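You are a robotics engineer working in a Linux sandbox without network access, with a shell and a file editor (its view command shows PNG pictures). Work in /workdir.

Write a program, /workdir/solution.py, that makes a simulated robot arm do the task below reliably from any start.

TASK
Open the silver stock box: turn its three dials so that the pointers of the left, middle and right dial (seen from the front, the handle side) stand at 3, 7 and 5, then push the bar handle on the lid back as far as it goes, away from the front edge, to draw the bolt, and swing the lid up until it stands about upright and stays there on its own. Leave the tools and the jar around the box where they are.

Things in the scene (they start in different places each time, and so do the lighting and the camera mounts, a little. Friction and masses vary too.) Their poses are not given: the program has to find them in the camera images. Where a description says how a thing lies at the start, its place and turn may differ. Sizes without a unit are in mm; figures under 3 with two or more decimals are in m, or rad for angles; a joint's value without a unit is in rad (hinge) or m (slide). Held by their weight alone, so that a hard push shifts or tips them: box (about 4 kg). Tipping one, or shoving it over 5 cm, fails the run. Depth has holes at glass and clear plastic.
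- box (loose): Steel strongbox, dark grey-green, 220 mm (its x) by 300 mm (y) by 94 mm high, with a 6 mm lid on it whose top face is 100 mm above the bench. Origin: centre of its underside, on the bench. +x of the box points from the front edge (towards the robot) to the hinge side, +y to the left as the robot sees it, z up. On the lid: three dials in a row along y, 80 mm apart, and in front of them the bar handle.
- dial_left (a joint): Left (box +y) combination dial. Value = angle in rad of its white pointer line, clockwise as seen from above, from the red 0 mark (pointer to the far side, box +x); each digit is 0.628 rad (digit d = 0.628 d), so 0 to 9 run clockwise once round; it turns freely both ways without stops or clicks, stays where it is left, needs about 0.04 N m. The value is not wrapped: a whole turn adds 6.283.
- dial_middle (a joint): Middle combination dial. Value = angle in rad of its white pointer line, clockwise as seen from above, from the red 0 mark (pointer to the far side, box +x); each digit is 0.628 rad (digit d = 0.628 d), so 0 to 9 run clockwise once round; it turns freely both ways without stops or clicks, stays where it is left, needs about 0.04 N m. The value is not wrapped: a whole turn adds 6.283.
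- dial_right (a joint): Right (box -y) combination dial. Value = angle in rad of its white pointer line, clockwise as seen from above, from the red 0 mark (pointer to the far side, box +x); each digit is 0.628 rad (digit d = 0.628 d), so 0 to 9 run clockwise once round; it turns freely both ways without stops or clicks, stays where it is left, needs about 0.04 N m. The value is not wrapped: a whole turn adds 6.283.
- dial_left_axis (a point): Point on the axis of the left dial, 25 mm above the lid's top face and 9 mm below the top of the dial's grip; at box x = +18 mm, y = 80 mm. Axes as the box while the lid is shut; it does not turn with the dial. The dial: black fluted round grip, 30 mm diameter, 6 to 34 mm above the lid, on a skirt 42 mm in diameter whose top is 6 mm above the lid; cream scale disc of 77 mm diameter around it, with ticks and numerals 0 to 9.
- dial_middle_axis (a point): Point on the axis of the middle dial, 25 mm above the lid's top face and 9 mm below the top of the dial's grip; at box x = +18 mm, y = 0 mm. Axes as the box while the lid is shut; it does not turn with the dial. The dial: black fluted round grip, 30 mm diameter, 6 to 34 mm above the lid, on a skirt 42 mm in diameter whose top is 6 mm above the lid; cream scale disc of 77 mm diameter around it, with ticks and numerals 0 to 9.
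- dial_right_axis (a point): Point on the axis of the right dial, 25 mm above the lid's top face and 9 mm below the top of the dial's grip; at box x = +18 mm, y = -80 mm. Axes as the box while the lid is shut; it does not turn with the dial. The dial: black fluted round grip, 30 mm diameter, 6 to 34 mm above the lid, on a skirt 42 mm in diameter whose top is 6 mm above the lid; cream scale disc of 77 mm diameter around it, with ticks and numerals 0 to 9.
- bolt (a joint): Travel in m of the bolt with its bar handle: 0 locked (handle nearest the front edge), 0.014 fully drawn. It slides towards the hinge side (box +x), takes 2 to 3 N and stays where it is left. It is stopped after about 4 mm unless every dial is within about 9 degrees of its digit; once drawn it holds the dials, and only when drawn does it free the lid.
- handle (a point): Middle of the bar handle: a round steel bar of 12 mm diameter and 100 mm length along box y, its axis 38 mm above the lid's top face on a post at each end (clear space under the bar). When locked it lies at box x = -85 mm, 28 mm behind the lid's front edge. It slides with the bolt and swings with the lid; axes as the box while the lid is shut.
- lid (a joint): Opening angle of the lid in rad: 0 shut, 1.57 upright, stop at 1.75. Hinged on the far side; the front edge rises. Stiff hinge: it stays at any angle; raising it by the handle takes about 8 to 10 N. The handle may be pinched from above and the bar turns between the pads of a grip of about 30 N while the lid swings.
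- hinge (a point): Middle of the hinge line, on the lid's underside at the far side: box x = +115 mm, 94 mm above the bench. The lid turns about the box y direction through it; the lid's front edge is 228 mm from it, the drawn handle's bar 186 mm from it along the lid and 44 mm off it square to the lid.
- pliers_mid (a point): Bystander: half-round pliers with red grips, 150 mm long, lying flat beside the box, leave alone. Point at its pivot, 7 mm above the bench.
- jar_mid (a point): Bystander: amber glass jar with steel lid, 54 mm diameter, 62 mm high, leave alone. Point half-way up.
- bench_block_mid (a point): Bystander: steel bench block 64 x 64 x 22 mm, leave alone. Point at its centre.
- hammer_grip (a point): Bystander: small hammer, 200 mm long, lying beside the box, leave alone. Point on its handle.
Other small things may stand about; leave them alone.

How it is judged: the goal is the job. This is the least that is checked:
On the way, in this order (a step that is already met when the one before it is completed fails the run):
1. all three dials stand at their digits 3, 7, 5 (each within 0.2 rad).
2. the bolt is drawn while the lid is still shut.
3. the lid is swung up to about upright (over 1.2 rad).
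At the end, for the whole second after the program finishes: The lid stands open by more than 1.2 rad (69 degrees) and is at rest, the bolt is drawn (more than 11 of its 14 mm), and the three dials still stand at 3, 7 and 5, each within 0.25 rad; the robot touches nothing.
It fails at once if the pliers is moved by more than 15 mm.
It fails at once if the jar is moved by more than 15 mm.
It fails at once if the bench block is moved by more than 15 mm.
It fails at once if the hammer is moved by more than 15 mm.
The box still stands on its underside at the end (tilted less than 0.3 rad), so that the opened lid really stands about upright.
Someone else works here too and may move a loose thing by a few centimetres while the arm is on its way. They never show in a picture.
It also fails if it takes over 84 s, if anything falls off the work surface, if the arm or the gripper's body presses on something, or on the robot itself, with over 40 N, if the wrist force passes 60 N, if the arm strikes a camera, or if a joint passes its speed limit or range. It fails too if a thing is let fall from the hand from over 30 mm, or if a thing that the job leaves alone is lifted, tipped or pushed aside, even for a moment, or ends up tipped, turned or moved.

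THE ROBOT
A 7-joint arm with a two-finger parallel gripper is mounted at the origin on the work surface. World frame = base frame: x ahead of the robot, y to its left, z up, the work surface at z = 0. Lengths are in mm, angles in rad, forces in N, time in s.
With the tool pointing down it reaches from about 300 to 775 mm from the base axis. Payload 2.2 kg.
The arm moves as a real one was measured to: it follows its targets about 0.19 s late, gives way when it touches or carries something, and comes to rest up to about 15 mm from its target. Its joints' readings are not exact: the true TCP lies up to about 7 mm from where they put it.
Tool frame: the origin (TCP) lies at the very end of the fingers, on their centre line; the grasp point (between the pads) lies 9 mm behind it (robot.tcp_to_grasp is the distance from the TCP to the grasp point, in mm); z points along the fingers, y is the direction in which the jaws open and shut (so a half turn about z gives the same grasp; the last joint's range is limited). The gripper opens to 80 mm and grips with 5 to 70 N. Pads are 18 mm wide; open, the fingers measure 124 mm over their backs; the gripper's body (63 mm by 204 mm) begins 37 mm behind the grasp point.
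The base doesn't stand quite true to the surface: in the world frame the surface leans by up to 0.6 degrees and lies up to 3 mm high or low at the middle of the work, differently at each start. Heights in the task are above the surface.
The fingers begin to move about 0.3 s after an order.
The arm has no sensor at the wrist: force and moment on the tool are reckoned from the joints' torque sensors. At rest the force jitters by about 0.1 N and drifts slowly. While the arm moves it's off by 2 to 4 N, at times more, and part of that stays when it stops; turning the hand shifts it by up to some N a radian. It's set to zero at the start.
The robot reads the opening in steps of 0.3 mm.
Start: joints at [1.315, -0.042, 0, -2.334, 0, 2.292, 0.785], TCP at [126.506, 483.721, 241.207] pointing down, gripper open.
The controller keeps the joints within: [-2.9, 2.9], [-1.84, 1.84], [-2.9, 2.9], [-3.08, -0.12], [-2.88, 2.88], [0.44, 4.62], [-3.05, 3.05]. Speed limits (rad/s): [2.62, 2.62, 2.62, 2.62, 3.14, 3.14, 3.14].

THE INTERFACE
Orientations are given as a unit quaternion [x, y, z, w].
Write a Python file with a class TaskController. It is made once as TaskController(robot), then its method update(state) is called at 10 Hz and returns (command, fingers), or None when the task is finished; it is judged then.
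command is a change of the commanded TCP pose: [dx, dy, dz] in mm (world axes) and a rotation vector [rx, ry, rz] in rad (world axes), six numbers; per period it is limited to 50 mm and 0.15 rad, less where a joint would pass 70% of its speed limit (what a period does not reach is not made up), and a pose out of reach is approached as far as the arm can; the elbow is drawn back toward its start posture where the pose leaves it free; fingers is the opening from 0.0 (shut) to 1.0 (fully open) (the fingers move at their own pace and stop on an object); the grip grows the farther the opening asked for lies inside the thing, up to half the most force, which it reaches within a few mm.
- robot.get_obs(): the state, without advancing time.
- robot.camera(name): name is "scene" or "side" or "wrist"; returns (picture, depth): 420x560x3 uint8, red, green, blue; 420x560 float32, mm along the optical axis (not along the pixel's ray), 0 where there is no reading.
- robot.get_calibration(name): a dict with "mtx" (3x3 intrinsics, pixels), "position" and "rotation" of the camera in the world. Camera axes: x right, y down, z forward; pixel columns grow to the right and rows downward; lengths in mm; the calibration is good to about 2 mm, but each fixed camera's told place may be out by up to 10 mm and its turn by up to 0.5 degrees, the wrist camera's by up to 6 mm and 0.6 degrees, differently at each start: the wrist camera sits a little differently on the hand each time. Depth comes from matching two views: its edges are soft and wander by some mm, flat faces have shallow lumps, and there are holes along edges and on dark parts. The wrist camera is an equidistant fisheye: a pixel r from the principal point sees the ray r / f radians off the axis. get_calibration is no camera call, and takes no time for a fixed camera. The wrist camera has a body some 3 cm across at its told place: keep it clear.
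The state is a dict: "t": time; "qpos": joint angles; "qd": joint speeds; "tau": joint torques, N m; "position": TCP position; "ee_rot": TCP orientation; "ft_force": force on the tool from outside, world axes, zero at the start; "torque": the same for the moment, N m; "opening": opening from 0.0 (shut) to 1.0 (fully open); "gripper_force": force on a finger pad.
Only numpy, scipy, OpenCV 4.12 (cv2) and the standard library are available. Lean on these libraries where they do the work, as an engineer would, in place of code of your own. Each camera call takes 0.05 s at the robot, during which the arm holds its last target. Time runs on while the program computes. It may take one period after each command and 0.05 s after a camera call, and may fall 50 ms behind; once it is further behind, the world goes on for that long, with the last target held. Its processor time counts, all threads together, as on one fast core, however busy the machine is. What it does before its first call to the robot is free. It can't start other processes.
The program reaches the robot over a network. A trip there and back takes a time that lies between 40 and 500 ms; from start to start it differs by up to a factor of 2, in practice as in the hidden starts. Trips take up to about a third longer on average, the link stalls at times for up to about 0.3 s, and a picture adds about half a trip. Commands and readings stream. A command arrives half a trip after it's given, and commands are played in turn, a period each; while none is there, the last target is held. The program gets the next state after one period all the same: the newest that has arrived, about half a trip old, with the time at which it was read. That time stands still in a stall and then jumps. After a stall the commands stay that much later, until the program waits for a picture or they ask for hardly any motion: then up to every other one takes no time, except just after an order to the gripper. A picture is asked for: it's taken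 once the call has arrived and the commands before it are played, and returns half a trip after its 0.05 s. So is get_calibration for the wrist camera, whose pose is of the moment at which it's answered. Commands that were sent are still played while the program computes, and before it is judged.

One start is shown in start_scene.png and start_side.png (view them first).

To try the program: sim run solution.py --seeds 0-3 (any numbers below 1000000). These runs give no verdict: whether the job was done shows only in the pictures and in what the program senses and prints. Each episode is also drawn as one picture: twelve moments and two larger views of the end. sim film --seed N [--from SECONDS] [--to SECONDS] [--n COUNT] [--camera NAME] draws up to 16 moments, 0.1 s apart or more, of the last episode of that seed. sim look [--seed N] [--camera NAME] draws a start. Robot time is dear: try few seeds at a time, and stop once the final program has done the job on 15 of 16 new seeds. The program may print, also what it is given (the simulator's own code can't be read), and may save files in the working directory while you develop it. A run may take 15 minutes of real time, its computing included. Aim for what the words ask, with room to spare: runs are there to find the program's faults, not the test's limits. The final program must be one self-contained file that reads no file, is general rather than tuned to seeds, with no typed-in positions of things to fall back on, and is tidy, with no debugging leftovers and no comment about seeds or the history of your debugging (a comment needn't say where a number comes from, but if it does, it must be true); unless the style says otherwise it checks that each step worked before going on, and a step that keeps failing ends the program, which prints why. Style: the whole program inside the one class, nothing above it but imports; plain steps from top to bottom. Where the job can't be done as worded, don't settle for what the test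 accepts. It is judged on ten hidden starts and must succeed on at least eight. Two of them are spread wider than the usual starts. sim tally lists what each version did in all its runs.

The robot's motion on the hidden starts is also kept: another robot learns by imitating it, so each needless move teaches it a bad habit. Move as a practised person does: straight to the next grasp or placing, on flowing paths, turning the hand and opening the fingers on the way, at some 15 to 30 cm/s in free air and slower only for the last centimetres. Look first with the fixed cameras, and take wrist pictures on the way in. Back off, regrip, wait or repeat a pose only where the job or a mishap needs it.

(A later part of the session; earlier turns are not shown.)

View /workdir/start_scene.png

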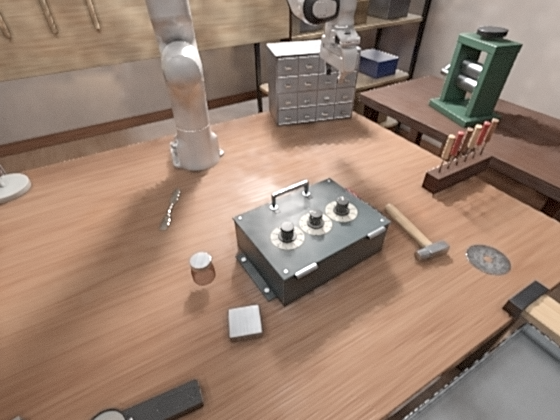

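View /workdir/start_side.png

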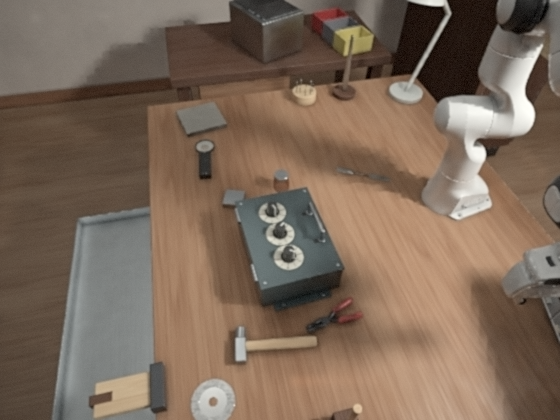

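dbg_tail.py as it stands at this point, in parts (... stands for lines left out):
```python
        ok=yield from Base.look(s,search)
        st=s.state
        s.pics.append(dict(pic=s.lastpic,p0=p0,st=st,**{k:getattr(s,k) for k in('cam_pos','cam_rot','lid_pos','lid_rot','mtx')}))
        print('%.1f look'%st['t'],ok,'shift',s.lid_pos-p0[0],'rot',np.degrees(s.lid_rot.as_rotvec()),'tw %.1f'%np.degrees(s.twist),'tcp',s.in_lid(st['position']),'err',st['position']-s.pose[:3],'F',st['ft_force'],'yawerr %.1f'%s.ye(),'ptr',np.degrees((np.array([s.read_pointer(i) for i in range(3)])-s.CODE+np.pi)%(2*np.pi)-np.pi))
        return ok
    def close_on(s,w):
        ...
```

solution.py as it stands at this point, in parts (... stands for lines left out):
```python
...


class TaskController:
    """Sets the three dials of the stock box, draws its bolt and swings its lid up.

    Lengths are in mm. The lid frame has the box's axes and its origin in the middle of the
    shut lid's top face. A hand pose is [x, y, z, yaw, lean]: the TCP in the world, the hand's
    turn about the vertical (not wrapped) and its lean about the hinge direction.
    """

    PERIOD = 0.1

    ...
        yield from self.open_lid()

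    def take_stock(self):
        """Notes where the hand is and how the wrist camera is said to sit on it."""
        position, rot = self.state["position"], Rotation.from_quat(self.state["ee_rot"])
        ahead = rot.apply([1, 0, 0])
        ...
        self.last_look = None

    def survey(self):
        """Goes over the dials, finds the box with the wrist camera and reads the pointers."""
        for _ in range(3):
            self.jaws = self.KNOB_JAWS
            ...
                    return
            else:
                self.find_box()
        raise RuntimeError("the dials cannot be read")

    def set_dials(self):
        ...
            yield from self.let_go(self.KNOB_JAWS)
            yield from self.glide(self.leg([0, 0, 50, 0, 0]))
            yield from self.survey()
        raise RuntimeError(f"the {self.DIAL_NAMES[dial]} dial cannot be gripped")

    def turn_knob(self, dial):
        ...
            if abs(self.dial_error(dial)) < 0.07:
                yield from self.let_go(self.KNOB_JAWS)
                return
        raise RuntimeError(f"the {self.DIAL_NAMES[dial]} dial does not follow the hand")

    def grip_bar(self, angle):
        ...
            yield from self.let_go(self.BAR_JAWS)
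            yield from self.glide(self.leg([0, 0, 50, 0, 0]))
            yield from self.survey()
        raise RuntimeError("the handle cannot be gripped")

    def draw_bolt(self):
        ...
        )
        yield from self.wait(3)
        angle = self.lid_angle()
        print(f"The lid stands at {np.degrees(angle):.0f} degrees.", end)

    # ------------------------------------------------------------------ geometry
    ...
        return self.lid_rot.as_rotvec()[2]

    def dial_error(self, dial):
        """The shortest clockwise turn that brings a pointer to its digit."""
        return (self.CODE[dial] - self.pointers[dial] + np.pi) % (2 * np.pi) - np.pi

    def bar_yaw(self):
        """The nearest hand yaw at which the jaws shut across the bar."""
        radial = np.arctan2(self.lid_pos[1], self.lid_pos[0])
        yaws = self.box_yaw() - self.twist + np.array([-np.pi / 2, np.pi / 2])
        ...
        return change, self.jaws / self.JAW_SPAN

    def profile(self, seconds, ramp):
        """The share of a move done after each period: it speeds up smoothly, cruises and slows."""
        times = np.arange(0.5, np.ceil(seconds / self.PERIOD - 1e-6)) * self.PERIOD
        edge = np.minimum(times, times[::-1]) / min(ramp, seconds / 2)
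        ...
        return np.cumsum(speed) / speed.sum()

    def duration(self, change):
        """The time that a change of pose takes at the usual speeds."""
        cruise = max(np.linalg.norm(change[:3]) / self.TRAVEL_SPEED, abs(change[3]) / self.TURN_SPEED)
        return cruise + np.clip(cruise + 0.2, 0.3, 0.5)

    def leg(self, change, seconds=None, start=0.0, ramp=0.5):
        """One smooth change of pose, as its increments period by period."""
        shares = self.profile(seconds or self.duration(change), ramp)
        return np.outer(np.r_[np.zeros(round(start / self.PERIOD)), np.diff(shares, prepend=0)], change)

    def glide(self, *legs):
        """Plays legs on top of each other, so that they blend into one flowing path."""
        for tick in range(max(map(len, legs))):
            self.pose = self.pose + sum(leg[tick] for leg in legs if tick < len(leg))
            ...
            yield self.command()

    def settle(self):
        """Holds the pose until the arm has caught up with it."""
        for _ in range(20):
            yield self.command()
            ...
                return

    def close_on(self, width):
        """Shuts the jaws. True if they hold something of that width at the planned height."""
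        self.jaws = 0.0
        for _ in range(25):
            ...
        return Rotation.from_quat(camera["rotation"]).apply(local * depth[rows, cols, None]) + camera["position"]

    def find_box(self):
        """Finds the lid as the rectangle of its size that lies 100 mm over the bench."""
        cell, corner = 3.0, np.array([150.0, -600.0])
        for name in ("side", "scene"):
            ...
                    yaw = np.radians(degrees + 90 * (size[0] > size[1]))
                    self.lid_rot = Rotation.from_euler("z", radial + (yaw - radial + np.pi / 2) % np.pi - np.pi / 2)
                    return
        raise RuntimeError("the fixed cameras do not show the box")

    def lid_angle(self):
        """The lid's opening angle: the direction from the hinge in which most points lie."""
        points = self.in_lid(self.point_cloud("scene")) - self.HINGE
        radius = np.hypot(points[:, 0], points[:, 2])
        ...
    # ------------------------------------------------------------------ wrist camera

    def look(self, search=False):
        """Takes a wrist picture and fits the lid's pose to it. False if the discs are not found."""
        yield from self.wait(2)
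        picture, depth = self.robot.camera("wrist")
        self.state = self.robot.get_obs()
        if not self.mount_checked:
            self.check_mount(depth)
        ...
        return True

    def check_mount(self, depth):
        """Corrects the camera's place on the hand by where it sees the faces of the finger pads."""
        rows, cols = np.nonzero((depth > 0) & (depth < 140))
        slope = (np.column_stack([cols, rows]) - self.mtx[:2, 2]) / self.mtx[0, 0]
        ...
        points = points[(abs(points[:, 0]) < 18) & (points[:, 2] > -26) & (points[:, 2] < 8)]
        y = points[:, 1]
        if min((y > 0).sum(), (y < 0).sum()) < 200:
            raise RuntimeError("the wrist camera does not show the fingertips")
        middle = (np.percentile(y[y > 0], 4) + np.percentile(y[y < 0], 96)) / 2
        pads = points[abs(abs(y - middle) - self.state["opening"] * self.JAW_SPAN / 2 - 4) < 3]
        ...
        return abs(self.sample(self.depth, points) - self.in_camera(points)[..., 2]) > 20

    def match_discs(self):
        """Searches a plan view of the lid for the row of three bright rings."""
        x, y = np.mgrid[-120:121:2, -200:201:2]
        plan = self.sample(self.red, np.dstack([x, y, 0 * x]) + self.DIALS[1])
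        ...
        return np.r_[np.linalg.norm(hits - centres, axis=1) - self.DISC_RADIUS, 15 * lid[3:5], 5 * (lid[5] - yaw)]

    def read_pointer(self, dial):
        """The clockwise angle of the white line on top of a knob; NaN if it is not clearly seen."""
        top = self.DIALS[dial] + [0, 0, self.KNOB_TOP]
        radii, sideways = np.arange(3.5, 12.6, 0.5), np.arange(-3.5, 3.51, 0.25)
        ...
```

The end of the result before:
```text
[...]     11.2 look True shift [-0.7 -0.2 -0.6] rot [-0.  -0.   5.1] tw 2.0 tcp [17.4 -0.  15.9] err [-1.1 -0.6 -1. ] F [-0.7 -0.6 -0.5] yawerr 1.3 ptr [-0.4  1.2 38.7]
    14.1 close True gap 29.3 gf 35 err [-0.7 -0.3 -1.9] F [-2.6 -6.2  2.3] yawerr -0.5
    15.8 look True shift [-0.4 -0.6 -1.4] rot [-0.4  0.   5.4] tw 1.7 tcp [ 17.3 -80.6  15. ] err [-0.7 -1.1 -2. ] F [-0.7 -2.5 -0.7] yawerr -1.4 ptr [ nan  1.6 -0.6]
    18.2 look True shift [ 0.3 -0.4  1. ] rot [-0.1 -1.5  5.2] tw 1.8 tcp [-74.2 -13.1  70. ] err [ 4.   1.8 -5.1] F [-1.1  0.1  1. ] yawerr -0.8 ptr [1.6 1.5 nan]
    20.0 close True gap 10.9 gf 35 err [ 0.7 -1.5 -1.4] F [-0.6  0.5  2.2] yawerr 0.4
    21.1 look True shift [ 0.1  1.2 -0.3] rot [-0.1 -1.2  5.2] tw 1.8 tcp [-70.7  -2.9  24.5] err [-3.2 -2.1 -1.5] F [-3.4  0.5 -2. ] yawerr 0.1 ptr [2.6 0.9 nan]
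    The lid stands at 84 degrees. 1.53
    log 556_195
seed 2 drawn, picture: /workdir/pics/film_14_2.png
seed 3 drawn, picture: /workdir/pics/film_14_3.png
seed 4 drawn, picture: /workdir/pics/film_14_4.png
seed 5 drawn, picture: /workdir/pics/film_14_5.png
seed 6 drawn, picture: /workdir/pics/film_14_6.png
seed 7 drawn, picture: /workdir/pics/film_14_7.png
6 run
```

```bash
cd /workdir; cat > v9.py <<'E'
import pickle,sys,cv2,numpy as np
im=[]
for t,ks in(('581_107',(0,1,2)),('535_14',(0,1,4)),('580_163',(2,4,5))):
    log,pics=pickle.load(open('logs/%s.pkl'%t,'rb')); im+=[pics[k]['pic'][0][...,::-1] for k in ks]
cv2.imwrite('a.png',np.vstack([np.hstack(im[i:i+3]) for i in(0,3,6)]))
E
python3 v9.py; sim film --seed 2 --from 0 --to 5 --n 12 --camera side
```

View /workdir/a.png

```text
picture: /workdir/pics/part_0_2.png
```

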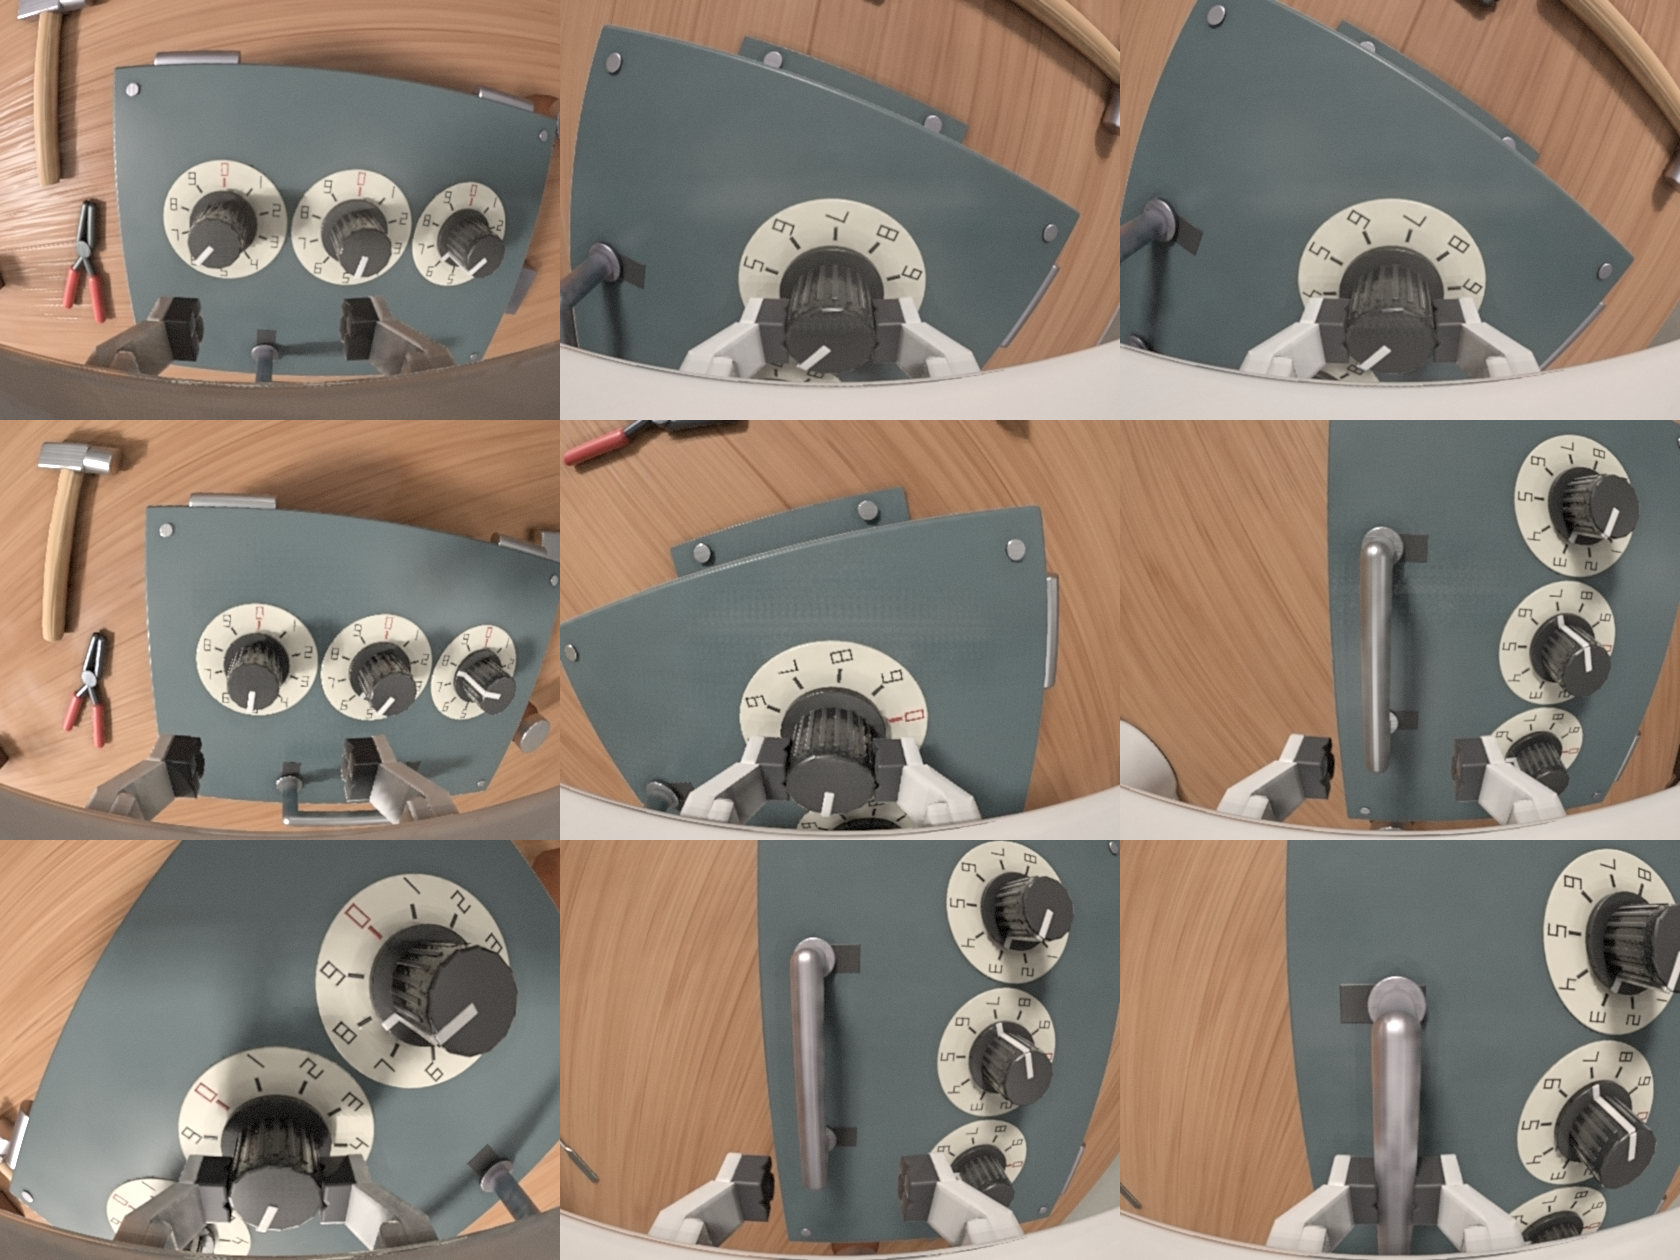

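```bash
cd /workdir; cat > solution.py <<'E'
import cv2
import numpy as np
from scipy.ndimage import gaussian_filter1d, map_coordinates
from scipy.optimize import least_squares
from scipy.spatial.transform import Rotation


class TaskController:
    """Sets the three dials of the stock box, draws its bolt and swings its lid up.

    Lengths are in mm, angles in rad. The lid frame has the box's axes and its origin in the
    middle of the shut lid's top face. A hand pose is [x, y, z, yaw, lean]: the TCP in the world,
    the hand's turn about the vertical (not wrapped) and its lean about the hinge direction.
    Every step that moves the arm is a generator that yields one command per period.
    """

    PERIOD = 0.1
    TRIES = 3

    # The box, in the lid frame.
    DIAL_NAMES = ("left", "middle", "right")
    DIALS = np.array([[18.0, 80.0, 0.0], [18.0, 0.0, 0.0], [18.0, -80.0, 0.0]])
    CODE = np.array([3, 7, 5]) * np.pi / 5
    DISC_RADIUS = 38.5
    KNOB_TOP = 34.0
    KNOB_WIDTH = 30.0
    BAR = np.array([-85.0, 0.0, 38.0])
    BAR_WIDTH = 12.0
    BOLT_TRAVEL = 14.0
    HINGE = np.array([115.0, 0.0, -6.0])

    # The arm and its hand.
    LINKS = ((0, 333, 0), (0, 0, -1), (0, 316, 1), (82.5, 0, 1),
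             (-82.5, 384, -1), (0, 0, 1), (88, 0, 1))  # modified DH: a, d, alpha in quarter turns
    TOOL_LENGTH = 219.2  # last joint's origin to TCP
    WRIST_REACH = 707.0  # shoulder to wrist, with the elbow still bent
    YAW_RANGE = (-1.9, 3.4)  # hand yaw from the radial direction
    YAW_OFFSET = 0.04  # the hand's true yaw less its reading
    YAW_STICTION = 0.025  # how far a turn of the hand stops short
    STICTION = np.array([0, 0, 0, 0.014, 0, 0.024, 0])  # how far elbow and wrist stop short
    JAW_SPAN = 80.0
    PAD_SIDE, PAD_BACK = 8.7, -18.0  # tool x and z of the pad faces that the wrist camera sees

    # The way the job is done.
    TRAVEL_SPEED = 270.0
    TURN_SPEED = 1.35
    SURVEY_POINT = np.array([18.0, 50.0, 92.0])  # from here the wrist camera sees all three dials
    DIAL_TOLERANCE = 0.085
    KNOB_GRIP_HEIGHT = 17.0  # TCP over the lid
    KNOB_JAWS = 52.0
    BAR_JAWS = 44.0
    BAR_DEPTH = 11.0  # bar's axis behind the TCP when it is pinched
    BAR_ROLL = 3.0  # how far it rolls towards the fingertips per rad of swing
    FULL_SWING = 1.6  # the arm gives way, so the lid ends a little short of this
    LEAST_SWING = 1.36  # up to here an upright hand's body clears the lid's edge
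    OPEN_ENOUGH = 1.27

    def __init__(self, robot):
        self.robot = robot
        self.steps = self.job()

    def update(self, state):
        self.state = state
        try:
            return next(self.steps, None)
        except RuntimeError as reason:
            print(f"Stopped: {reason}.")
            return None

    # ------------------------------------------------------------------ the job

    def job(self):
        self.take_stock()
        self.find_box()
        yield from self.survey()
        yield from self.unlock()
        yield from self.open_lid()

    def take_stock(self):
        """Notes where the hand is and how the wrist camera is said to sit on it."""
        position, rot = self.state["position"], Rotation.from_quat(self.state["ee_rot"])
        ahead = rot.apply([1, 0, 0])
        self.pose = np.r_[position, np.arctan2(ahead[1], ahead[0]), 0.0]
        self.jaws = self.JAW_SPAN
        self.sent = (position, rot)
        self.last_point = position
        self.joint_heading = np.zeros(7)
        self.joint_lead = np.zeros(7)
        camera = self.robot.get_calibration("wrist")
        self.mtx = camera["mtx"]
        self.mount_pos = rot.inv().apply(camera["position"] - position)
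        self.mount_rot = rot.inv() * Rotation.from_quat(camera["rotation"])
        self.mount_checked = False

    def survey(self):
        """Goes over the dials, finds the box with the wrist camera and reads the pointers."""
        for _ in range(self.TRIES):
            self.jaws = self.KNOB_JAWS
            change = np.r_[self.in_world(self.SURVEY_POINT), self.box_yaw() - self.YAW_OFFSET, 0] - self.pose
            yield from self.glide(self.leg(change, self.duration(change) + 0.4, ramp=0.9))
            if (yield from self.look(search=True)):
                self.pointers = np.array([self.read_pointer(dial) for dial in range(3)])
                if not np.isnan(self.pointers).any():
                    return
            else:
                self.find_box()
        raise RuntimeError("the dials cannot be read")

    def unlock(self):
        """Sets the dials and draws the bolt. Ends with the bar in the hand."""
        for _ in range(self.TRIES):
            for dial in range(3):
                yield from self.set_dial(dial)
            if not (yield from self.grip_bar()):
                trouble = "the handle cannot be gripped"
            elif not (yield from self.draw_bolt()):
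                trouble = "the bolt does not go back"
            else:
                return
            yield from self.start_over(trouble)
        raise RuntimeError(trouble)

    def set_dial(self, dial):
        for _ in range(self.TRIES):
            if abs(self.dial_error(dial)) < self.DIAL_TOLERANCE:
                return
            if not (yield from self.grip_knob(dial)):
                trouble = f"the {self.DIAL_NAMES[dial]} dial cannot be gripped"
            elif not (yield from self.turn_knob(dial)):
                trouble = f"the {self.DIAL_NAMES[dial]} dial does not follow the hand"
            else:
                yield from self.let_go()
                return
            yield from self.start_over(trouble)
        raise RuntimeError(trouble)

    def grip_knob(self, dial):
        """Grips a knob, the hand turned no more than is needed to keep the turn in the wrist's range."""
        point = self.in_world(self.DIALS[dial] + [0, 0, self.KNOB_GRIP_HEIGHT])
        turn = -self.dial_error(dial)
        low, high = np.arctan2(point[1], point[0]) + np.array(self.YAW_RANGE)
        yaw = np.clip(self.pose[3], low - min(turn, 0), high - max(turn, 0))
        yield from self.hop(np.r_[point, yaw, 0], clearance=36)
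        return (yield from self.close_on(self.KNOB_WIDTH))

    def turn_knob(self, dial):
        """Turns the held knob to its digit. True once the pointer is seen to stand there."""
        for _ in range(self.TRIES):
            turn = -self.dial_error(dial)
            yield from self.glide(self.leg([0, 0, 0, turn + np.sign(turn) * self.YAW_STICTION, 0]))
            if not (yield from self.look()):
                return False
            self.pointers[dial] = self.read_pointer(dial)
            error = abs(self.dial_error(dial))
            if error < self.DIAL_TOLERANCE:
                return True
            if np.isnan(error) or error > 0.5:
                return False
        return False

    def grip_bar(self):
        """Pinches the bar of the shut lid from above."""
        point = self.in_world(self.BAR - [0, 0, self.BAR_DEPTH])
        yield from self.hop(np.r_[point, self.bar_yaw(), 0], clearance=38)
        return (yield from self.close_on(self.BAR_WIDTH))

    def draw_bolt(self):
        """Pushes the bar back to its stop. True if it is then seen to have gone the whole way."""
        for push in (self.BOLT_TRAVEL + 5, 4):
            yield from self.glide(self.leg(np.r_[self.lid_rot.apply([push, 0, 0]), 0, 0], 0.7))
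            if not (yield from self.look()):
                return False
            travel = self.in_lid(self.state["position"])[0] - self.BAR[0]
            if travel > self.BOLT_TRAVEL - 2:
                return True
            if travel < self.BOLT_TRAVEL / 2:
                return False
        return False

    def open_lid(self):
        """Swings the lid as near upright as the arm reaches, lets go and checks that it stays."""
        ends = np.arange(self.FULL_SWING, self.LEAST_SWING, -0.01)
        end = next((angle for angle in ends if self.reaches(self.swing_pose(angle, angle))), self.LEAST_SWING)
        angle, holding = 0.0, True
        for _ in range(self.TRIES):
            if not holding:
                self.jaws = self.BAR_JAWS - 6
                yield from self.hop(self.swing_pose(angle, end), clearance=60)
                holding = yield from self.close_on(self.BAR_WIDTH)
            if holding:
                yield from self.swing(angle, end)
            yield from self.leave_bar()
            angle, holding = self.lid_angle(), False
            print(f"The lid stands at {np.degrees(angle):.0f} degrees.")
            if angle > self.OPEN_ENOUGH:
                return
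        raise RuntimeError("the lid does not come up")

    def swing(self, start, end):
        """Carries the bar round the hinge; breaks off if the bar is lost or the lid sticks."""
        offset = self.pose - self.swing_pose(start, end)
        free_force = self.state["ft_force"]
        for share in self.profile(1.0 + 1.4 * (end - start), ramp=0.7):
            self.pose = self.swing_pose(start + share * (end - start), end) + (1 - share) * offset
            yield self.command()
            if self.gap() < self.BAR_WIDTH / 2 or np.linalg.norm(self.state["ft_force"] - free_force) > 28:
                break
        yield from self.settle()

    def leave_bar(self):
        """Takes the load off the bar while the jaws open, then lifts the hand clear of the lid."""
        self.jaws = self.BAR_WIDTH + 16
        give = self.state["position"] - self.pose[:3]
        yield from self.glide(
            self.leg(np.r_[0.7 * give, 0, 0], 0.4),
            self.leg([0, 0, 60, 0, 0], 0.9, start=0.4),
            self.leg([0, 0, 0, 0, -self.pose[4]], 0.7, start=0.6),
        )
        yield from self.wait(2)

    def start_over(self, trouble):
        """After a mishap: lets go, lifts the hand clear and looks at the box afresh."""
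        print(f"Looking again: {trouble}.")
        yield from self.let_go()
        yield from self.glide(self.leg([0, 0, 55, 0, 0]))
        yield from self.survey()

    # ------------------------------------------------------------------ geometry

    def in_world(self, points):
        return points @ self.lid_rot.as_matrix().T + self.lid_pos

    def in_lid(self, points):
        return (points - self.lid_pos) @ self.lid_rot.as_matrix()

    def box_yaw(self):
        return self.lid_rot.as_rotvec()[2]

    def gap(self):
        return self.state["opening"] * self.JAW_SPAN

    def dial_error(self, dial):
        """The shortest clockwise turn that brings a pointer to its digit."""
        return (self.CODE[dial] - self.pointers[dial] + np.pi) % (2 * np.pi) - np.pi

    def bar_yaw(self):
        """The nearest hand yaw at which the jaws shut across the bar."""
        radial = np.arctan2(self.lid_pos[1], self.lid_pos[0])
        yaws = self.box_yaw() - self.YAW_OFFSET + np.array([-np.pi / 2, np.pi / 2])
        return min(yaws[yaws - radial > self.YAW_RANGE[0]], key=lambda yaw: abs(yaw - self.pose[3]))

    def hand_rotation(self, pose):
        hinge_axis = np.array([-np.sin(self.box_yaw()), np.cos(self.box_yaw()), 0])
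        return Rotation.from_rotvec(pose[4] * hinge_axis) * Rotation.from_euler("xz", [np.pi, pose[3]])

    def swing_pose(self, angle, end):
        """The hand pose that holds the bar, pressed against its stop, at a lid angle short of `end`."""
        lean = (end - self.LEAST_SWING) * (angle / end) ** 2
        pressed = self.BAR + [self.BOLT_TRAVEL + 2, 0, 0]
        bar = self.HINGE + Rotation.from_euler("y", angle).apply(pressed - self.HINGE)
        tip = bar + Rotation.from_euler("y", lean).apply([0, 0, self.BAR_ROLL * angle - self.BAR_DEPTH])
        point = self.in_world(self.BAR) + Rotation.from_euler("z", self.box_yaw()).apply(tip - self.BAR)
        return np.r_[point, self.bar_yaw(), lean]

    def reaches(self, pose):
        """Whether the wrist of a hand pose lies within reach of the shoulder."""
        axis = self.hand_rotation(pose).apply([0, 0, 1])
        last_joint = pose[:3] - self.TOOL_LENGTH * axis - [0, 0, self.LINKS[0][1]]
        along = last_joint @ axis
        across = np.linalg.norm(last_joint - along * axis) - self.LINKS[6][0]
        return np.hypot(along, across) < self.WRIST_REACH

    def jacobian(self):
        frame, axes, origins = np.eye(4), [], []
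        for (a, d, quarters), q in zip(self.LINKS, self.state["qpos"]):
            link = np.eye(4)
            link[:3, :3] = Rotation.from_euler("XZ", [quarters * np.pi / 2, q]).as_matrix()
            link[:3, 3] = [a, 0, 0] + d * link[:3, 2]
            frame = frame @ link
            axes.append(frame[:3, 2])
            origins.append(frame[:3, 3])
        return np.hstack([np.cross(axes, self.state["position"] - np.array(origins)), axes]).T

    # ------------------------------------------------------------------ motion

    def command(self):
        """The command that takes the hand to self.pose, joints led by what stiction holds them back."""
        jacobian = self.jacobian()
        joint_step = np.linalg.pinv(jacobian)[:, :3] @ (self.pose[:3] - self.last_point)
        self.last_point = self.pose[:3]
        self.joint_heading = np.clip(self.joint_heading + joint_step / 0.003, -1, 1)
        self.joint_lead += 0.35 * (self.joint_heading * self.STICTION - self.joint_lead)
        lead = jacobian @ self.joint_lead
        position = self.pose[:3] + lead[:3]
        rot = Rotation.from_rotvec(lead[3:]) * self.hand_rotation(self.pose)
        change = np.r_[position - self.sent[0], (rot * self.sent[1].inv()).as_rotvec()]
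        self.sent = (position, rot)
        return change, self.jaws / self.JAW_SPAN

    def profile(self, seconds, ramp):
        """The share of a move done after each period: it speeds up smoothly, cruises and slows."""
        times = np.arange(0.5, np.ceil(seconds / self.PERIOD - 1e-6)) * self.PERIOD
        from_end = np.minimum(times, times[::-1]) / min(ramp, seconds / 2)
        speed = np.sin(np.minimum(from_end, 1) * np.pi / 2) ** 2
        return np.cumsum(speed) / speed.sum()

    def duration(self, change):
        """The time that a change of pose takes at the usual speeds."""
        cruise = max(np.linalg.norm(change[:3]) / self.TRAVEL_SPEED, abs(change[3]) / self.TURN_SPEED)
        return cruise + min(cruise + 0.3, 0.5)

    def leg(self, change, seconds=None, start=0.0, ramp=0.5):
        """One smooth change of pose, as its increments period by period."""
        shares = self.profile(seconds or self.duration(change), ramp)
        return np.outer(np.r_[np.zeros(round(start / self.PERIOD)), np.diff(shares, prepend=0)], change)

    def glide(self, *legs):
        """Plays legs on top of each other, so that they blend into one flowing path."""
        for tick in range(max(map(len, legs))):
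            self.pose = self.pose + sum(leg[tick] for leg in legs if tick < len(leg))
            yield self.command()

    def hop(self, target, clearance):
        """Moves to a pose in an arch that passes `clearance` above it and ends straight down."""
        change = target - self.pose
        rise = max(change[2] + clearance, 0)
        drop = rise - change[2]
        across, turn = change * [1, 1, 0, 0, 0], change * [0, 0, 0, 1, 1]
        rise_time, drop_time = 0.4 + rise / 200, 0.6 + drop / 150
        lead_in, lead_out = (0.3 if rise > 5 else 0.0), 0.5
        total = max(lead_in + self.duration(across) + lead_out, self.duration(turn) + 0.3, drop_time)
        yield from self.glide(
            self.leg([0, 0, rise, 0, 0], rise_time),
            self.leg(across, total - lead_in - lead_out, start=lead_in),
            self.leg(turn, total - 0.3, start=0.1),
            self.leg([0, 0, -drop, 0, 0], drop_time, start=total - drop_time),
        )

    def wait(self, periods):
        for _ in range(periods):
            yield self.command()

    def settle(self):
        """Holds the pose until the arm has caught up with it."""
        for _ in range(20):
            yield self.command()
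            if np.linalg.norm(self.jacobian()[:3] @ self.state["qd"]) < 20:
                return

    def close_on(self, width):
        """Shuts the jaws. True if they hold something of that width at the planned height."""
        self.jaws = 0.0
        for _ in range(25):
            yield self.command()
            if self.gap() < width + 3 and self.state["gripper_force"] > 10:
                break
        return abs(self.gap() - width) < 3 and self.state["position"][2] < self.pose[2] + 7

    def let_go(self):
        self.jaws = self.KNOB_JAWS
        yield from self.wait(3)

    # ------------------------------------------------------------------ fixed cameras

    def point_cloud(self, name):
        _, depth = self.robot.camera(name)
        camera = self.robot.get_calibration(name)
        rows, cols = np.nonzero(depth)
        rays = np.column_stack([cols, rows, np.ones(len(rows))]) @ np.linalg.inv(camera["mtx"]).T
        return Rotation.from_quat(camera["rotation"]).apply(rays * depth[rows, cols, None]) + camera["position"]

    def find_box(self):
        """Finds the lid as the rectangle of its size that lies 100 mm over the bench."""
        cell, corner = 3.0, np.array([150.0, -600.0])
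        for name in ("side", "scene"):
            points = self.point_cloud(name)
            points = points[(abs(points[:, 0] - 600) < 450) & (abs(points[:, 1]) < 600)]
            bench = np.median(points[abs(points[:, 2]) < 30, 2])
            top = points[abs(points[:, 2] - bench - 100) < 12]
            plan = np.zeros((400, 300), np.uint8)
            cols, rows = ((top[:, :2] - corner) / cell).astype(int).T
            plan[rows, cols] = 1
            plan = cv2.morphologyEx(plan, cv2.MORPH_CLOSE, np.ones((3, 3)))
            plan = cv2.morphologyEx(plan, cv2.MORPH_OPEN, np.ones((5, 5)))
            for outline in cv2.findContours(plan, cv2.RETR_EXTERNAL, cv2.CHAIN_APPROX_NONE)[0]:
                centre, size, degrees = cv2.minAreaRect(outline)
                if np.allclose(np.sort(size) * cell, [230, 308], atol=30):
                    self.lid_pos = np.r_[corner + (np.array(centre) + 0.5) * cell, bench + 100]
                    radial = np.arctan2(self.lid_pos[1], self.lid_pos[0])
                    yaw = np.radians(degrees + 90 * (size[0] > size[1]))
                    self.lid_rot = Rotation.from_euler("z", radial + (yaw - radial + np.pi / 2) % np.pi - np.pi / 2)
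                    return
        raise RuntimeError("the fixed cameras do not show the box")

    def lid_angle(self):
        """The lid's opening angle: the direction from the hinge in which most points lie."""
        points = self.in_lid(self.point_cloud("scene")) - self.HINGE
        radius = np.hypot(points[:, 0], points[:, 2])
        near = (abs(points[:, 1]) < 140) & (radius > 120) & (radius < 220)
        angles = np.arctan2(points[near, 2], -points[near, 0]) + self.HINGE[2] / radius[near]
        return max(self.commonest(angles, np.arange(-0.15, 1.9, 0.004)), 0.0)

    @staticmethod
    def commonest(values, bins):
        counts = np.histogram(values, bins)[0].astype(float)
        return bins[np.argmax(gaussian_filter1d(counts, 5))]

    # ------------------------------------------------------------------ wrist camera

    def look(self, search=False):
        """Takes a wrist picture and fits the lid's pose to it. False if the discs are not found.

        With `search` the box may have been moved; without, it is only expected to be a little off.
        """
        yield from self.wait(2)
        picture, depth = self.robot.camera("wrist")
        self.state = self.robot.get_obs()
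        if not self.mount_checked:
            self.check_mount(depth)
        self.red = picture[..., 0].astype(np.float32)
        self.depth = np.where(depth > 0, depth, np.nan)
        hand = Rotation.from_quat(self.state["ee_rot"]) * Rotation.from_euler("z", -self.YAW_OFFSET)
        self.cam_pos = self.state["position"] + hand.apply(self.mount_pos)
        self.cam_rot = hand * self.mount_rot
        before = self.lid_pos, self.lid_rot
        if search:
            self.match_discs()
        if self.fit_discs(yaw_stiffness=5 if search else 500):
            return True
        self.lid_pos, self.lid_rot = before
        return False

    def check_mount(self, depth):
        """Corrects the camera's place on the hand by where it sees the faces of the finger pads."""
        rows, cols = np.nonzero((depth > 0) & (depth < 140))
        offsets = (np.column_stack([cols, rows]) - self.mtx[:2, 2]) / self.mtx[0, 0]
        off_axis = np.linalg.norm(offsets, axis=1, keepdims=True)
        rays = np.hstack([offsets * np.sinc(off_axis / np.pi) / np.cos(off_axis), np.ones_like(off_axis)])
        points = self.mount_rot.apply(rays * depth[rows, cols, None]) + self.mount_pos
        points = points[(abs(points[:, 0]) < 18) & (points[:, 2] > -26) & (points[:, 2] < 8)]
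        y = points[:, 1]
        if min((y > 0).sum(), (y < 0).sum()) < 200:
            raise RuntimeError("the wrist camera does not show the fingertips")
        middle = (np.percentile(y[y > 0], 4) + np.percentile(y[y < 0], 96)) / 2
        pads = points[abs(abs(y - middle) - self.gap() / 2 - 4) < 3]
        side, back = (self.commonest(pads[:, axis], np.arange(-30, 30, 0.1)) for axis in (0, 2))
        self.mount_pos = self.mount_pos - [side - self.PAD_SIDE, middle, back - self.PAD_BACK]
        self.mount_checked = True

    def in_camera(self, points):
        return (self.in_world(points) - self.cam_pos) @ self.cam_rot.as_matrix()

    def sample(self, image, points):
        """A wrist image's values at points of the lid frame; NaN outside the picture."""
        local = self.in_camera(points)
        sideways = np.linalg.norm(local[..., :2], axis=-1, keepdims=True) + 1e-9
        pixels = local[..., :2] / sideways * np.arctan2(sideways, local[..., 2:]) * self.mtx[0, 0] + self.mtx[:2, 2]
        return map_coordinates(image, [pixels[..., 1], pixels[..., 0]], order=1, cval=np.nan)

    def hidden(self, points):
        """Which points of the lid frame have something in front of them."""
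        return self.sample(self.depth, points) < self.in_camera(points)[..., 2] - 12

    def match_discs(self):
        """Searches a plan view of the lid for the row of three bright rings."""
        x, y = np.mgrid[-130:131:2, -200:201:2]
        plan = self.sample(self.red, np.dstack([x, y, 0 * x]) + self.DIALS[1])
        plan = np.nan_to_num(plan, nan=np.nanmedian(plan))
        x, y = np.mgrid[-60:61:2, -130:131:2]
        matches = []
        for turn in np.arange(-0.3, 0.31, 0.05):
            radius = np.min([np.hypot(x + d * np.sin(turn), y - d * np.cos(turn)) for d in self.DIALS[:, 1]], axis=0)
            rings = ((radius > 21) & (radius < self.DISC_RADIUS)).astype(np.float32)
            _, score, _, (col, row) = cv2.minMaxLoc(cv2.matchTemplate(plan, rings, cv2.TM_CCOEFF_NORMED))
            matches.append((score, turn, 2 * row - 70, 2 * col - 70))
        _, turn, dx, dy = max(matches)
        middle = self.in_world(self.DIALS[1] + [dx, dy, 0])
        self.lid_rot = self.lid_rot * Rotation.from_euler("z", turn)
        self.lid_pos = middle - self.lid_rot.apply(self.DIALS[1])

    def fit_discs(self, yaw_stiffness):
        """Fits the lid's pose to the rims of the scale discs. True if enough rim points agree."""
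        angles = np.linspace(0, 2 * np.pi, 90, endpoint=False)
        outward = np.tile(np.column_stack([np.cos(angles), np.sin(angles), 0 * angles]), (3, 1))
        centres = np.repeat(self.DIALS, len(angles), axis=0)
        level, stiffness = np.array([0, 0, self.box_yaw()]), np.array([60, 60, yaw_stiffness])
        for span in (7.0, 3.0, 1.5):
            radii = self.DISC_RADIUS + np.arange(-span - 1, span + 1, 0.1)
            profiles = self.sample(self.red, centres[:, None] + outward[:, None] * radii[:, None])
            fall = -gaussian_filter1d(profiles, 4, axis=1, order=1)[:, 10:-10]
            rim = centres + outward * radii[10 + np.argmax(fall, axis=1), None]
            good = (fall.max(axis=1) > 2.0) & ~self.hidden(rim)
            if good.sum() < 25:
                return False
            sights = self.in_world(rim[good]) - self.cam_pos
            fit = least_squares(self.rim_misfit, np.r_[self.lid_pos, self.lid_rot.as_rotvec()], max_nfev=12,
                                args=(sights, centres[good], level, stiffness), x_scale=[1, 1, 1, 0.01, 0.01, 0.01])
            self.lid_pos, self.lid_rot = fit.x[:3], Rotation.from_rotvec(fit.x[3:])
        agree = abs(fit.fun[:-3]) < 0.4
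        return agree.sum() >= 25 and agree.mean() > 0.65

    def rim_misfit(self, lid, sights, centres, level, stiffness):
        """How far sight lines miss their discs' rims, outliers softened, and a pull towards `level`."""
        rot = Rotation.from_rotvec(lid[3:]).as_matrix()
        eye, sights = (self.cam_pos - lid[:3]) @ rot, sights @ rot
        hits = eye - sights * eye[2] / sights[:, 2:]
        misses = np.linalg.norm(hits - centres, axis=1) - self.DISC_RADIUS
        return np.r_[misses / (1 + (misses / 0.4) ** 2) ** 0.3, stiffness * (lid[3:] - level)]

    def read_pointer(self, dial):
        """The clockwise angle of the white line on top of a knob; NaN if it is not clearly seen."""
        radii, sideways = np.arange(3.5, 12.6, 0.5), np.arange(-3.5, 3.51, 0.25)
        angles = np.radians(np.arange(0, 360, 3))
        along = np.column_stack([np.cos(angles), -np.sin(angles), 0 * angles])
        across = np.cross(along, [0, 0, 1])
        spokes = self.DIALS[dial] + [0, 0, self.KNOB_TOP + 0.5] + along[:, None] * radii[:, None]
        line, left, right = (self.sample(self.red, spokes + side * across[:, None]) for side in (0, -3.2, 3.2))
        contrast = np.nan_to_num(line - np.maximum(left, right)).mean(axis=1)
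        best = np.argmax(gaussian_filter1d(contrast, 1.5, mode="wrap"))
        strip = self.sample(self.red, spokes[best][:, None] + sideways[:, None] * across[best])
        ground, peak = np.maximum(strip[:, 0], strip[:, -1]), strip[:, 6:-6].max(axis=1)
        clear = (peak - ground > max(0.5 * contrast[best], 10)) & ~self.hidden(spokes[best])
        if contrast[best] < 10 or clear.sum() < 10:
            return np.nan
        weights = np.maximum(strip - (peak + ground)[:, None] / 2, 0)[clear]
        middles = weights @ sideways / weights.sum(axis=1)
        slope = np.polyfit(np.r_[0, radii[clear]], np.r_[0, middles], 1)[0]
        return angles[best] + np.arctan(slope)
E
sed -i "s/'tw %.1f'%np.degrees(s.twist),//" dbg_tail.py
cat > v10.py <<'E'
import pickle,glob,sys,time,numpy as np
from solution import *
R=Rotation
np.set_printoptions(precision=1,suppress=True,linewidth=200)
for f in sorted(glob.glob('logs/*.pkl')):
    log,pics=pickle.load(open(f,'rb'));print(f)
    d=pickle.load(open('d0_100703.pkl','rb'))
    class Rb:
        def camera(r,n): return r.p['pic']
        def get_calibration(r,n): return d['wrist'][1]
        def get_obs(r): return r.p['st']
    r=Rb();s=TaskController(r);s.state=d['st'];s.take_stock()
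    s.lid_pos,s.lid_rot=pics[0]['p0']
    for k,r.p in enumerate(pics):
        p0=s.lid_pos;g=s.look(k==0);t=time.process_time()
        try:
            while 1: next(g)
        except StopIteration as e: ok=e.value
        print(' ',ok,s.lid_pos-p0,np.degrees(s.lid_rot.as_rotvec()),s.in_lid(s.state['position']),np.degrees((np.array([s.read_pointer(i) for i in range(3)])-s.CODE+np.pi)%(2*np.pi)-np.pi),round(time.process_time()-t,2))
E
python3 v10.py
```

View /workdir/pics/part_0_2.png

```text
logs/513_-1.pkl
  True [-0.5 -5.2  1.2] [  0.2   0.  -11.8] [19.6 54.6 97.6] [113.3 -89.4  61.1] 0.08
  True [ 0.2 -0.5 -0.6] [  0.1  -0.1 -11.8] [18.3 79.9 14.5] [4.4 nan nan] 0.04
  True [-0.  -0.1 -0.2] [  0.1  -0.  -11.8] [18.3 79.9 14.6] [-0.4  nan  nan] 0.04
  True [-0.4 -0.  -0. ] [  0.   -0.2 -11.9] [18.5  0.1 12.3] [-4.7  0.3  nan] 0.04
  True [-0.6 -0.9 -0.8] [ -0.1   0.4 -11.8] [ 18.3 -79.   15. ] [ nan -4.4  3. ] 0.04
  True [-0.4  0.6  0.7] [ -0.2  -1.2 -11.8] [-75.6 -17.6  69.1] [-1.9 -2.7  nan] 0.04
  True [ 0.6  0.7 -1. ] [ -0.2  -0.9 -11.7] [-70.5  -3.   25.3] [-1.1 -3.1  nan] 0.04
logs/535_14.pkl
  True [-14.  -14.2   6.8] [  0.    0.2 -28. ] [24.1 68.8 92.1] [ 76.1 -41.   98.6] 0.1
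  True [ 0.1  0.6 -0.6] [ -0.2  -0.2 -28. ] [18.  80.  13.5] [3.1 nan nan] 0.03
  True [ 0.2 -0.8 -0.9] [ -0.1  -0.  -28. ] [17.  -0.7 20.5] [-0.1  0.1  nan] 0.04
  True [-0.6  0.3 -0.8] [ -0.5  -0.4 -27.9] [ 18.3 -79.8  15.3] [ nan -5.3  3.7] 0.05
  True [ 0.4 -0.4  1.4] [ -0.   -1.3 -27.9] [-75.9 -15.9  68.1] [ 1.9 -3.2  nan] 0.06
  True [ 0.2  1.  -0.6] [ -0.   -1.2 -27.9] [-70.6  -1.9  25. ] [ 2.5 -3.8  nan] 0.06
logs/547_49.pkl
  True [ 2.2 -3.3  5.6] [-0.2  1.  -6.3] [15.1 49.2 90.8] [ 56.5 -74.5 115.3] 0.07
  True [ 0.1 -1.1 -1.2] [ 0.3  0.3 -6.3] [17.  78.9 10.1] [1.6 nan nan] 0.03
  True [-0.2 -0.5  0.6] [-0.3  0.7 -6.4] [16.1  0.3 13.1] [ -2.6   0.1 116.6] 0.04
  True [-1.1 -0.8 -1.4] [-0.2  0.9 -6.3] [ 18.3 -81.4  13.6] [ nan -2.4  5.3] 0.04
  True [ 0.  -0.  -0.2] [-0.5  0.7 -6.2] [ 18.4 -81.5  13.2] [ nan -2.3  0.6] 0.03
  True [0.2 0.1 1.8] [-0.5 -0.  -6.2] [-63.5   0.2  66.1] [ 2.9 -1.1  nan] 0.03
  True [ 1.   1.4 -0.9] [-0.5 -0.  -6.2] [-71.2  -3.8  26.3] [ 3.7 -1.8  nan] 0.04
logs/556_195.pkl
  True [ 0.5 -7.9  7.5] [0.  0.3 5.5] [18.5 56.4 91.8] [ 47.  -64.1  38.4] 0.07
  True [ 0.8 -0.1 -0.2] [-0.1 -0.1  5.6] [17.6 79.4 13.4] [1.6 nan nan] 0.04
  True [-0.5 -0.4 -0.9] [-0.   0.1  5.5] [17.4 -0.  15.8] [-1.4  2.  39.5] 0.03
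  True [-1.1 -0.8 -1.4] [-0.1  0.   5.6] [ 17.7 -80.4  15.2] [nan 2.1 0.1] 0.04
  True [0.7 0.5 1. ] [-0.2 -1.2  5.6] [-74.5 -13.5  69.4] [2.6 0.2 nan] 0.04
  True [ 0.2  1.1 -0.4] [-0.2 -1.1  5.6] [-70.7  -3.1  24.3] [ 3.5 -0.3  nan] 0.04
logs/567_73.pkl
  True [ 0.4 -3.8  6.3] [  0.3   0.5 -23. ] [15.2 53.7 92.5] [ 56.3 -42.5  40.3] 0.07
  True [-0.4 -0.5 -0.4] [  0.  -0. -23.] [17.3 78.8 13.3] [2.1 nan nan] 0.03
  True [ 0.6 -0.5 -0.8] [  0.    0.  -23.1] [18.2 -0.1 14.8] [-0.4  2.9  nan] 0.03
  True [-0.3 -0.4 -0.8] [  0.2   0.1 -22.9] [ 17.4 -81.   15.8] [nan 1.  0.8] 0.04
  True [-0.1 -0.8  1.3] [  0.2  -0.8 -22.9] [-75.5 -11.3  69. ] [2.7 0.1 nan] 0.04
  True [ 0.2  1.6 -0.5] [  0.1  -0.6 -22.9] [-70.7  -3.   24.6] [ 3.6 -0.3  nan] 0.04
logs/580_163.pkl
  True [ -0.1 -11.9   5.6] [-0.2  0.9 25.3] [22.3 59.  94.1] [ 39.4 -93.9  98.7] 0.07
  True [ 0.8 -0.  -0.6] [-0.1  0.4 25.3] [17.1 79.2 13.6] [-1. nan nan] 0.03
  True [ 0.2 -0.7 -0.3] [-0.2  0.6 25.1] [17.1  0.8 15.4] [ nan -2.  99.3] 0.04
  True [-0.9 -1.4 -1.5] [-0.4  0.5 25.2] [ 17.4 -80.9  14.6] [ nan -1.1  5. ] 0.03
  True [-0.4  0.2  0.3] [-0.2 -0.5 25.2] [-73.2 -16.5  70.2] [ 1.8 -2.1  nan] 0.04
  True [ 0.7  1.1 -0.4] [-0.2 -0.3 25.2] [-72.4  -2.9  24.5] [ nan -2.6  nan] 0.04
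logs/581_107.pkl
  False [0. 0. 0.] [  0.   0. -11.] [18.7 49.2 99. ] [nan nan nan] 0.05
  False [0. 0. 0.] [  0.   0. -11.] [21.  78.1 26.4] [nan nan nan] 0.01
  True [ 2.1 -1.3 12.5] [  0.1  -0.2 -11.1] [18.9 79.  13.7] [-8.7  nan  nan] 0.04
  True [ 0.  -0.1  1. ] [ -0.5   0.  -11.1] [19.  79.1 13.6] [-22.  nan  nan] 0.03
  True [-0.4  0.2 -0.5] [  0.   -0.4 -11.1] [19.4 79.1 13.3] [-17.8   nan   nan] 0.04
logs/590_-10.pkl
  True [ 5.1 -5.4  6.7] [  0.5   0.3 -17.8] [10.6 52.4 88.6] [ 44.5 -58.9  88.4] 0.07
  True [-0.3 -2.7  0.3] [  0.2   0.1 -17.7] [16.1 77.7  8.3] [0.6 nan nan] 0.04
  True [-0.2 -0.1 -0.5] [  0.2   0.  -17.8] [17.9 -0.3 13.3] [-0.8 -0.1 89.4] 0.04
  True [-1.  -0.9 -0.8] [ -0.1   0.7 -17.7] [ 18.2 -81.6  12.2] [ nan -2.2  4.7] 0.04
  True [ 0.  -0.1 -0.3] [ -0.1   0.5 -17.6] [ 18.2 -81.6  12.4] [ nan -1.8 -0.3] 0.04
  True [-0.2 -0.8  1. ] [ -0.2  -0.3 -17.7] [-63.3   1.8  66.8] [ 2.4 -1.4  nan] 0.04
  True [ 1.5  1.8 -1.2] [ -0.2  -0.5 -17.7] [-71.3  -4.3  26.2] [ 2.7 -1.5  nan] 0.04
```

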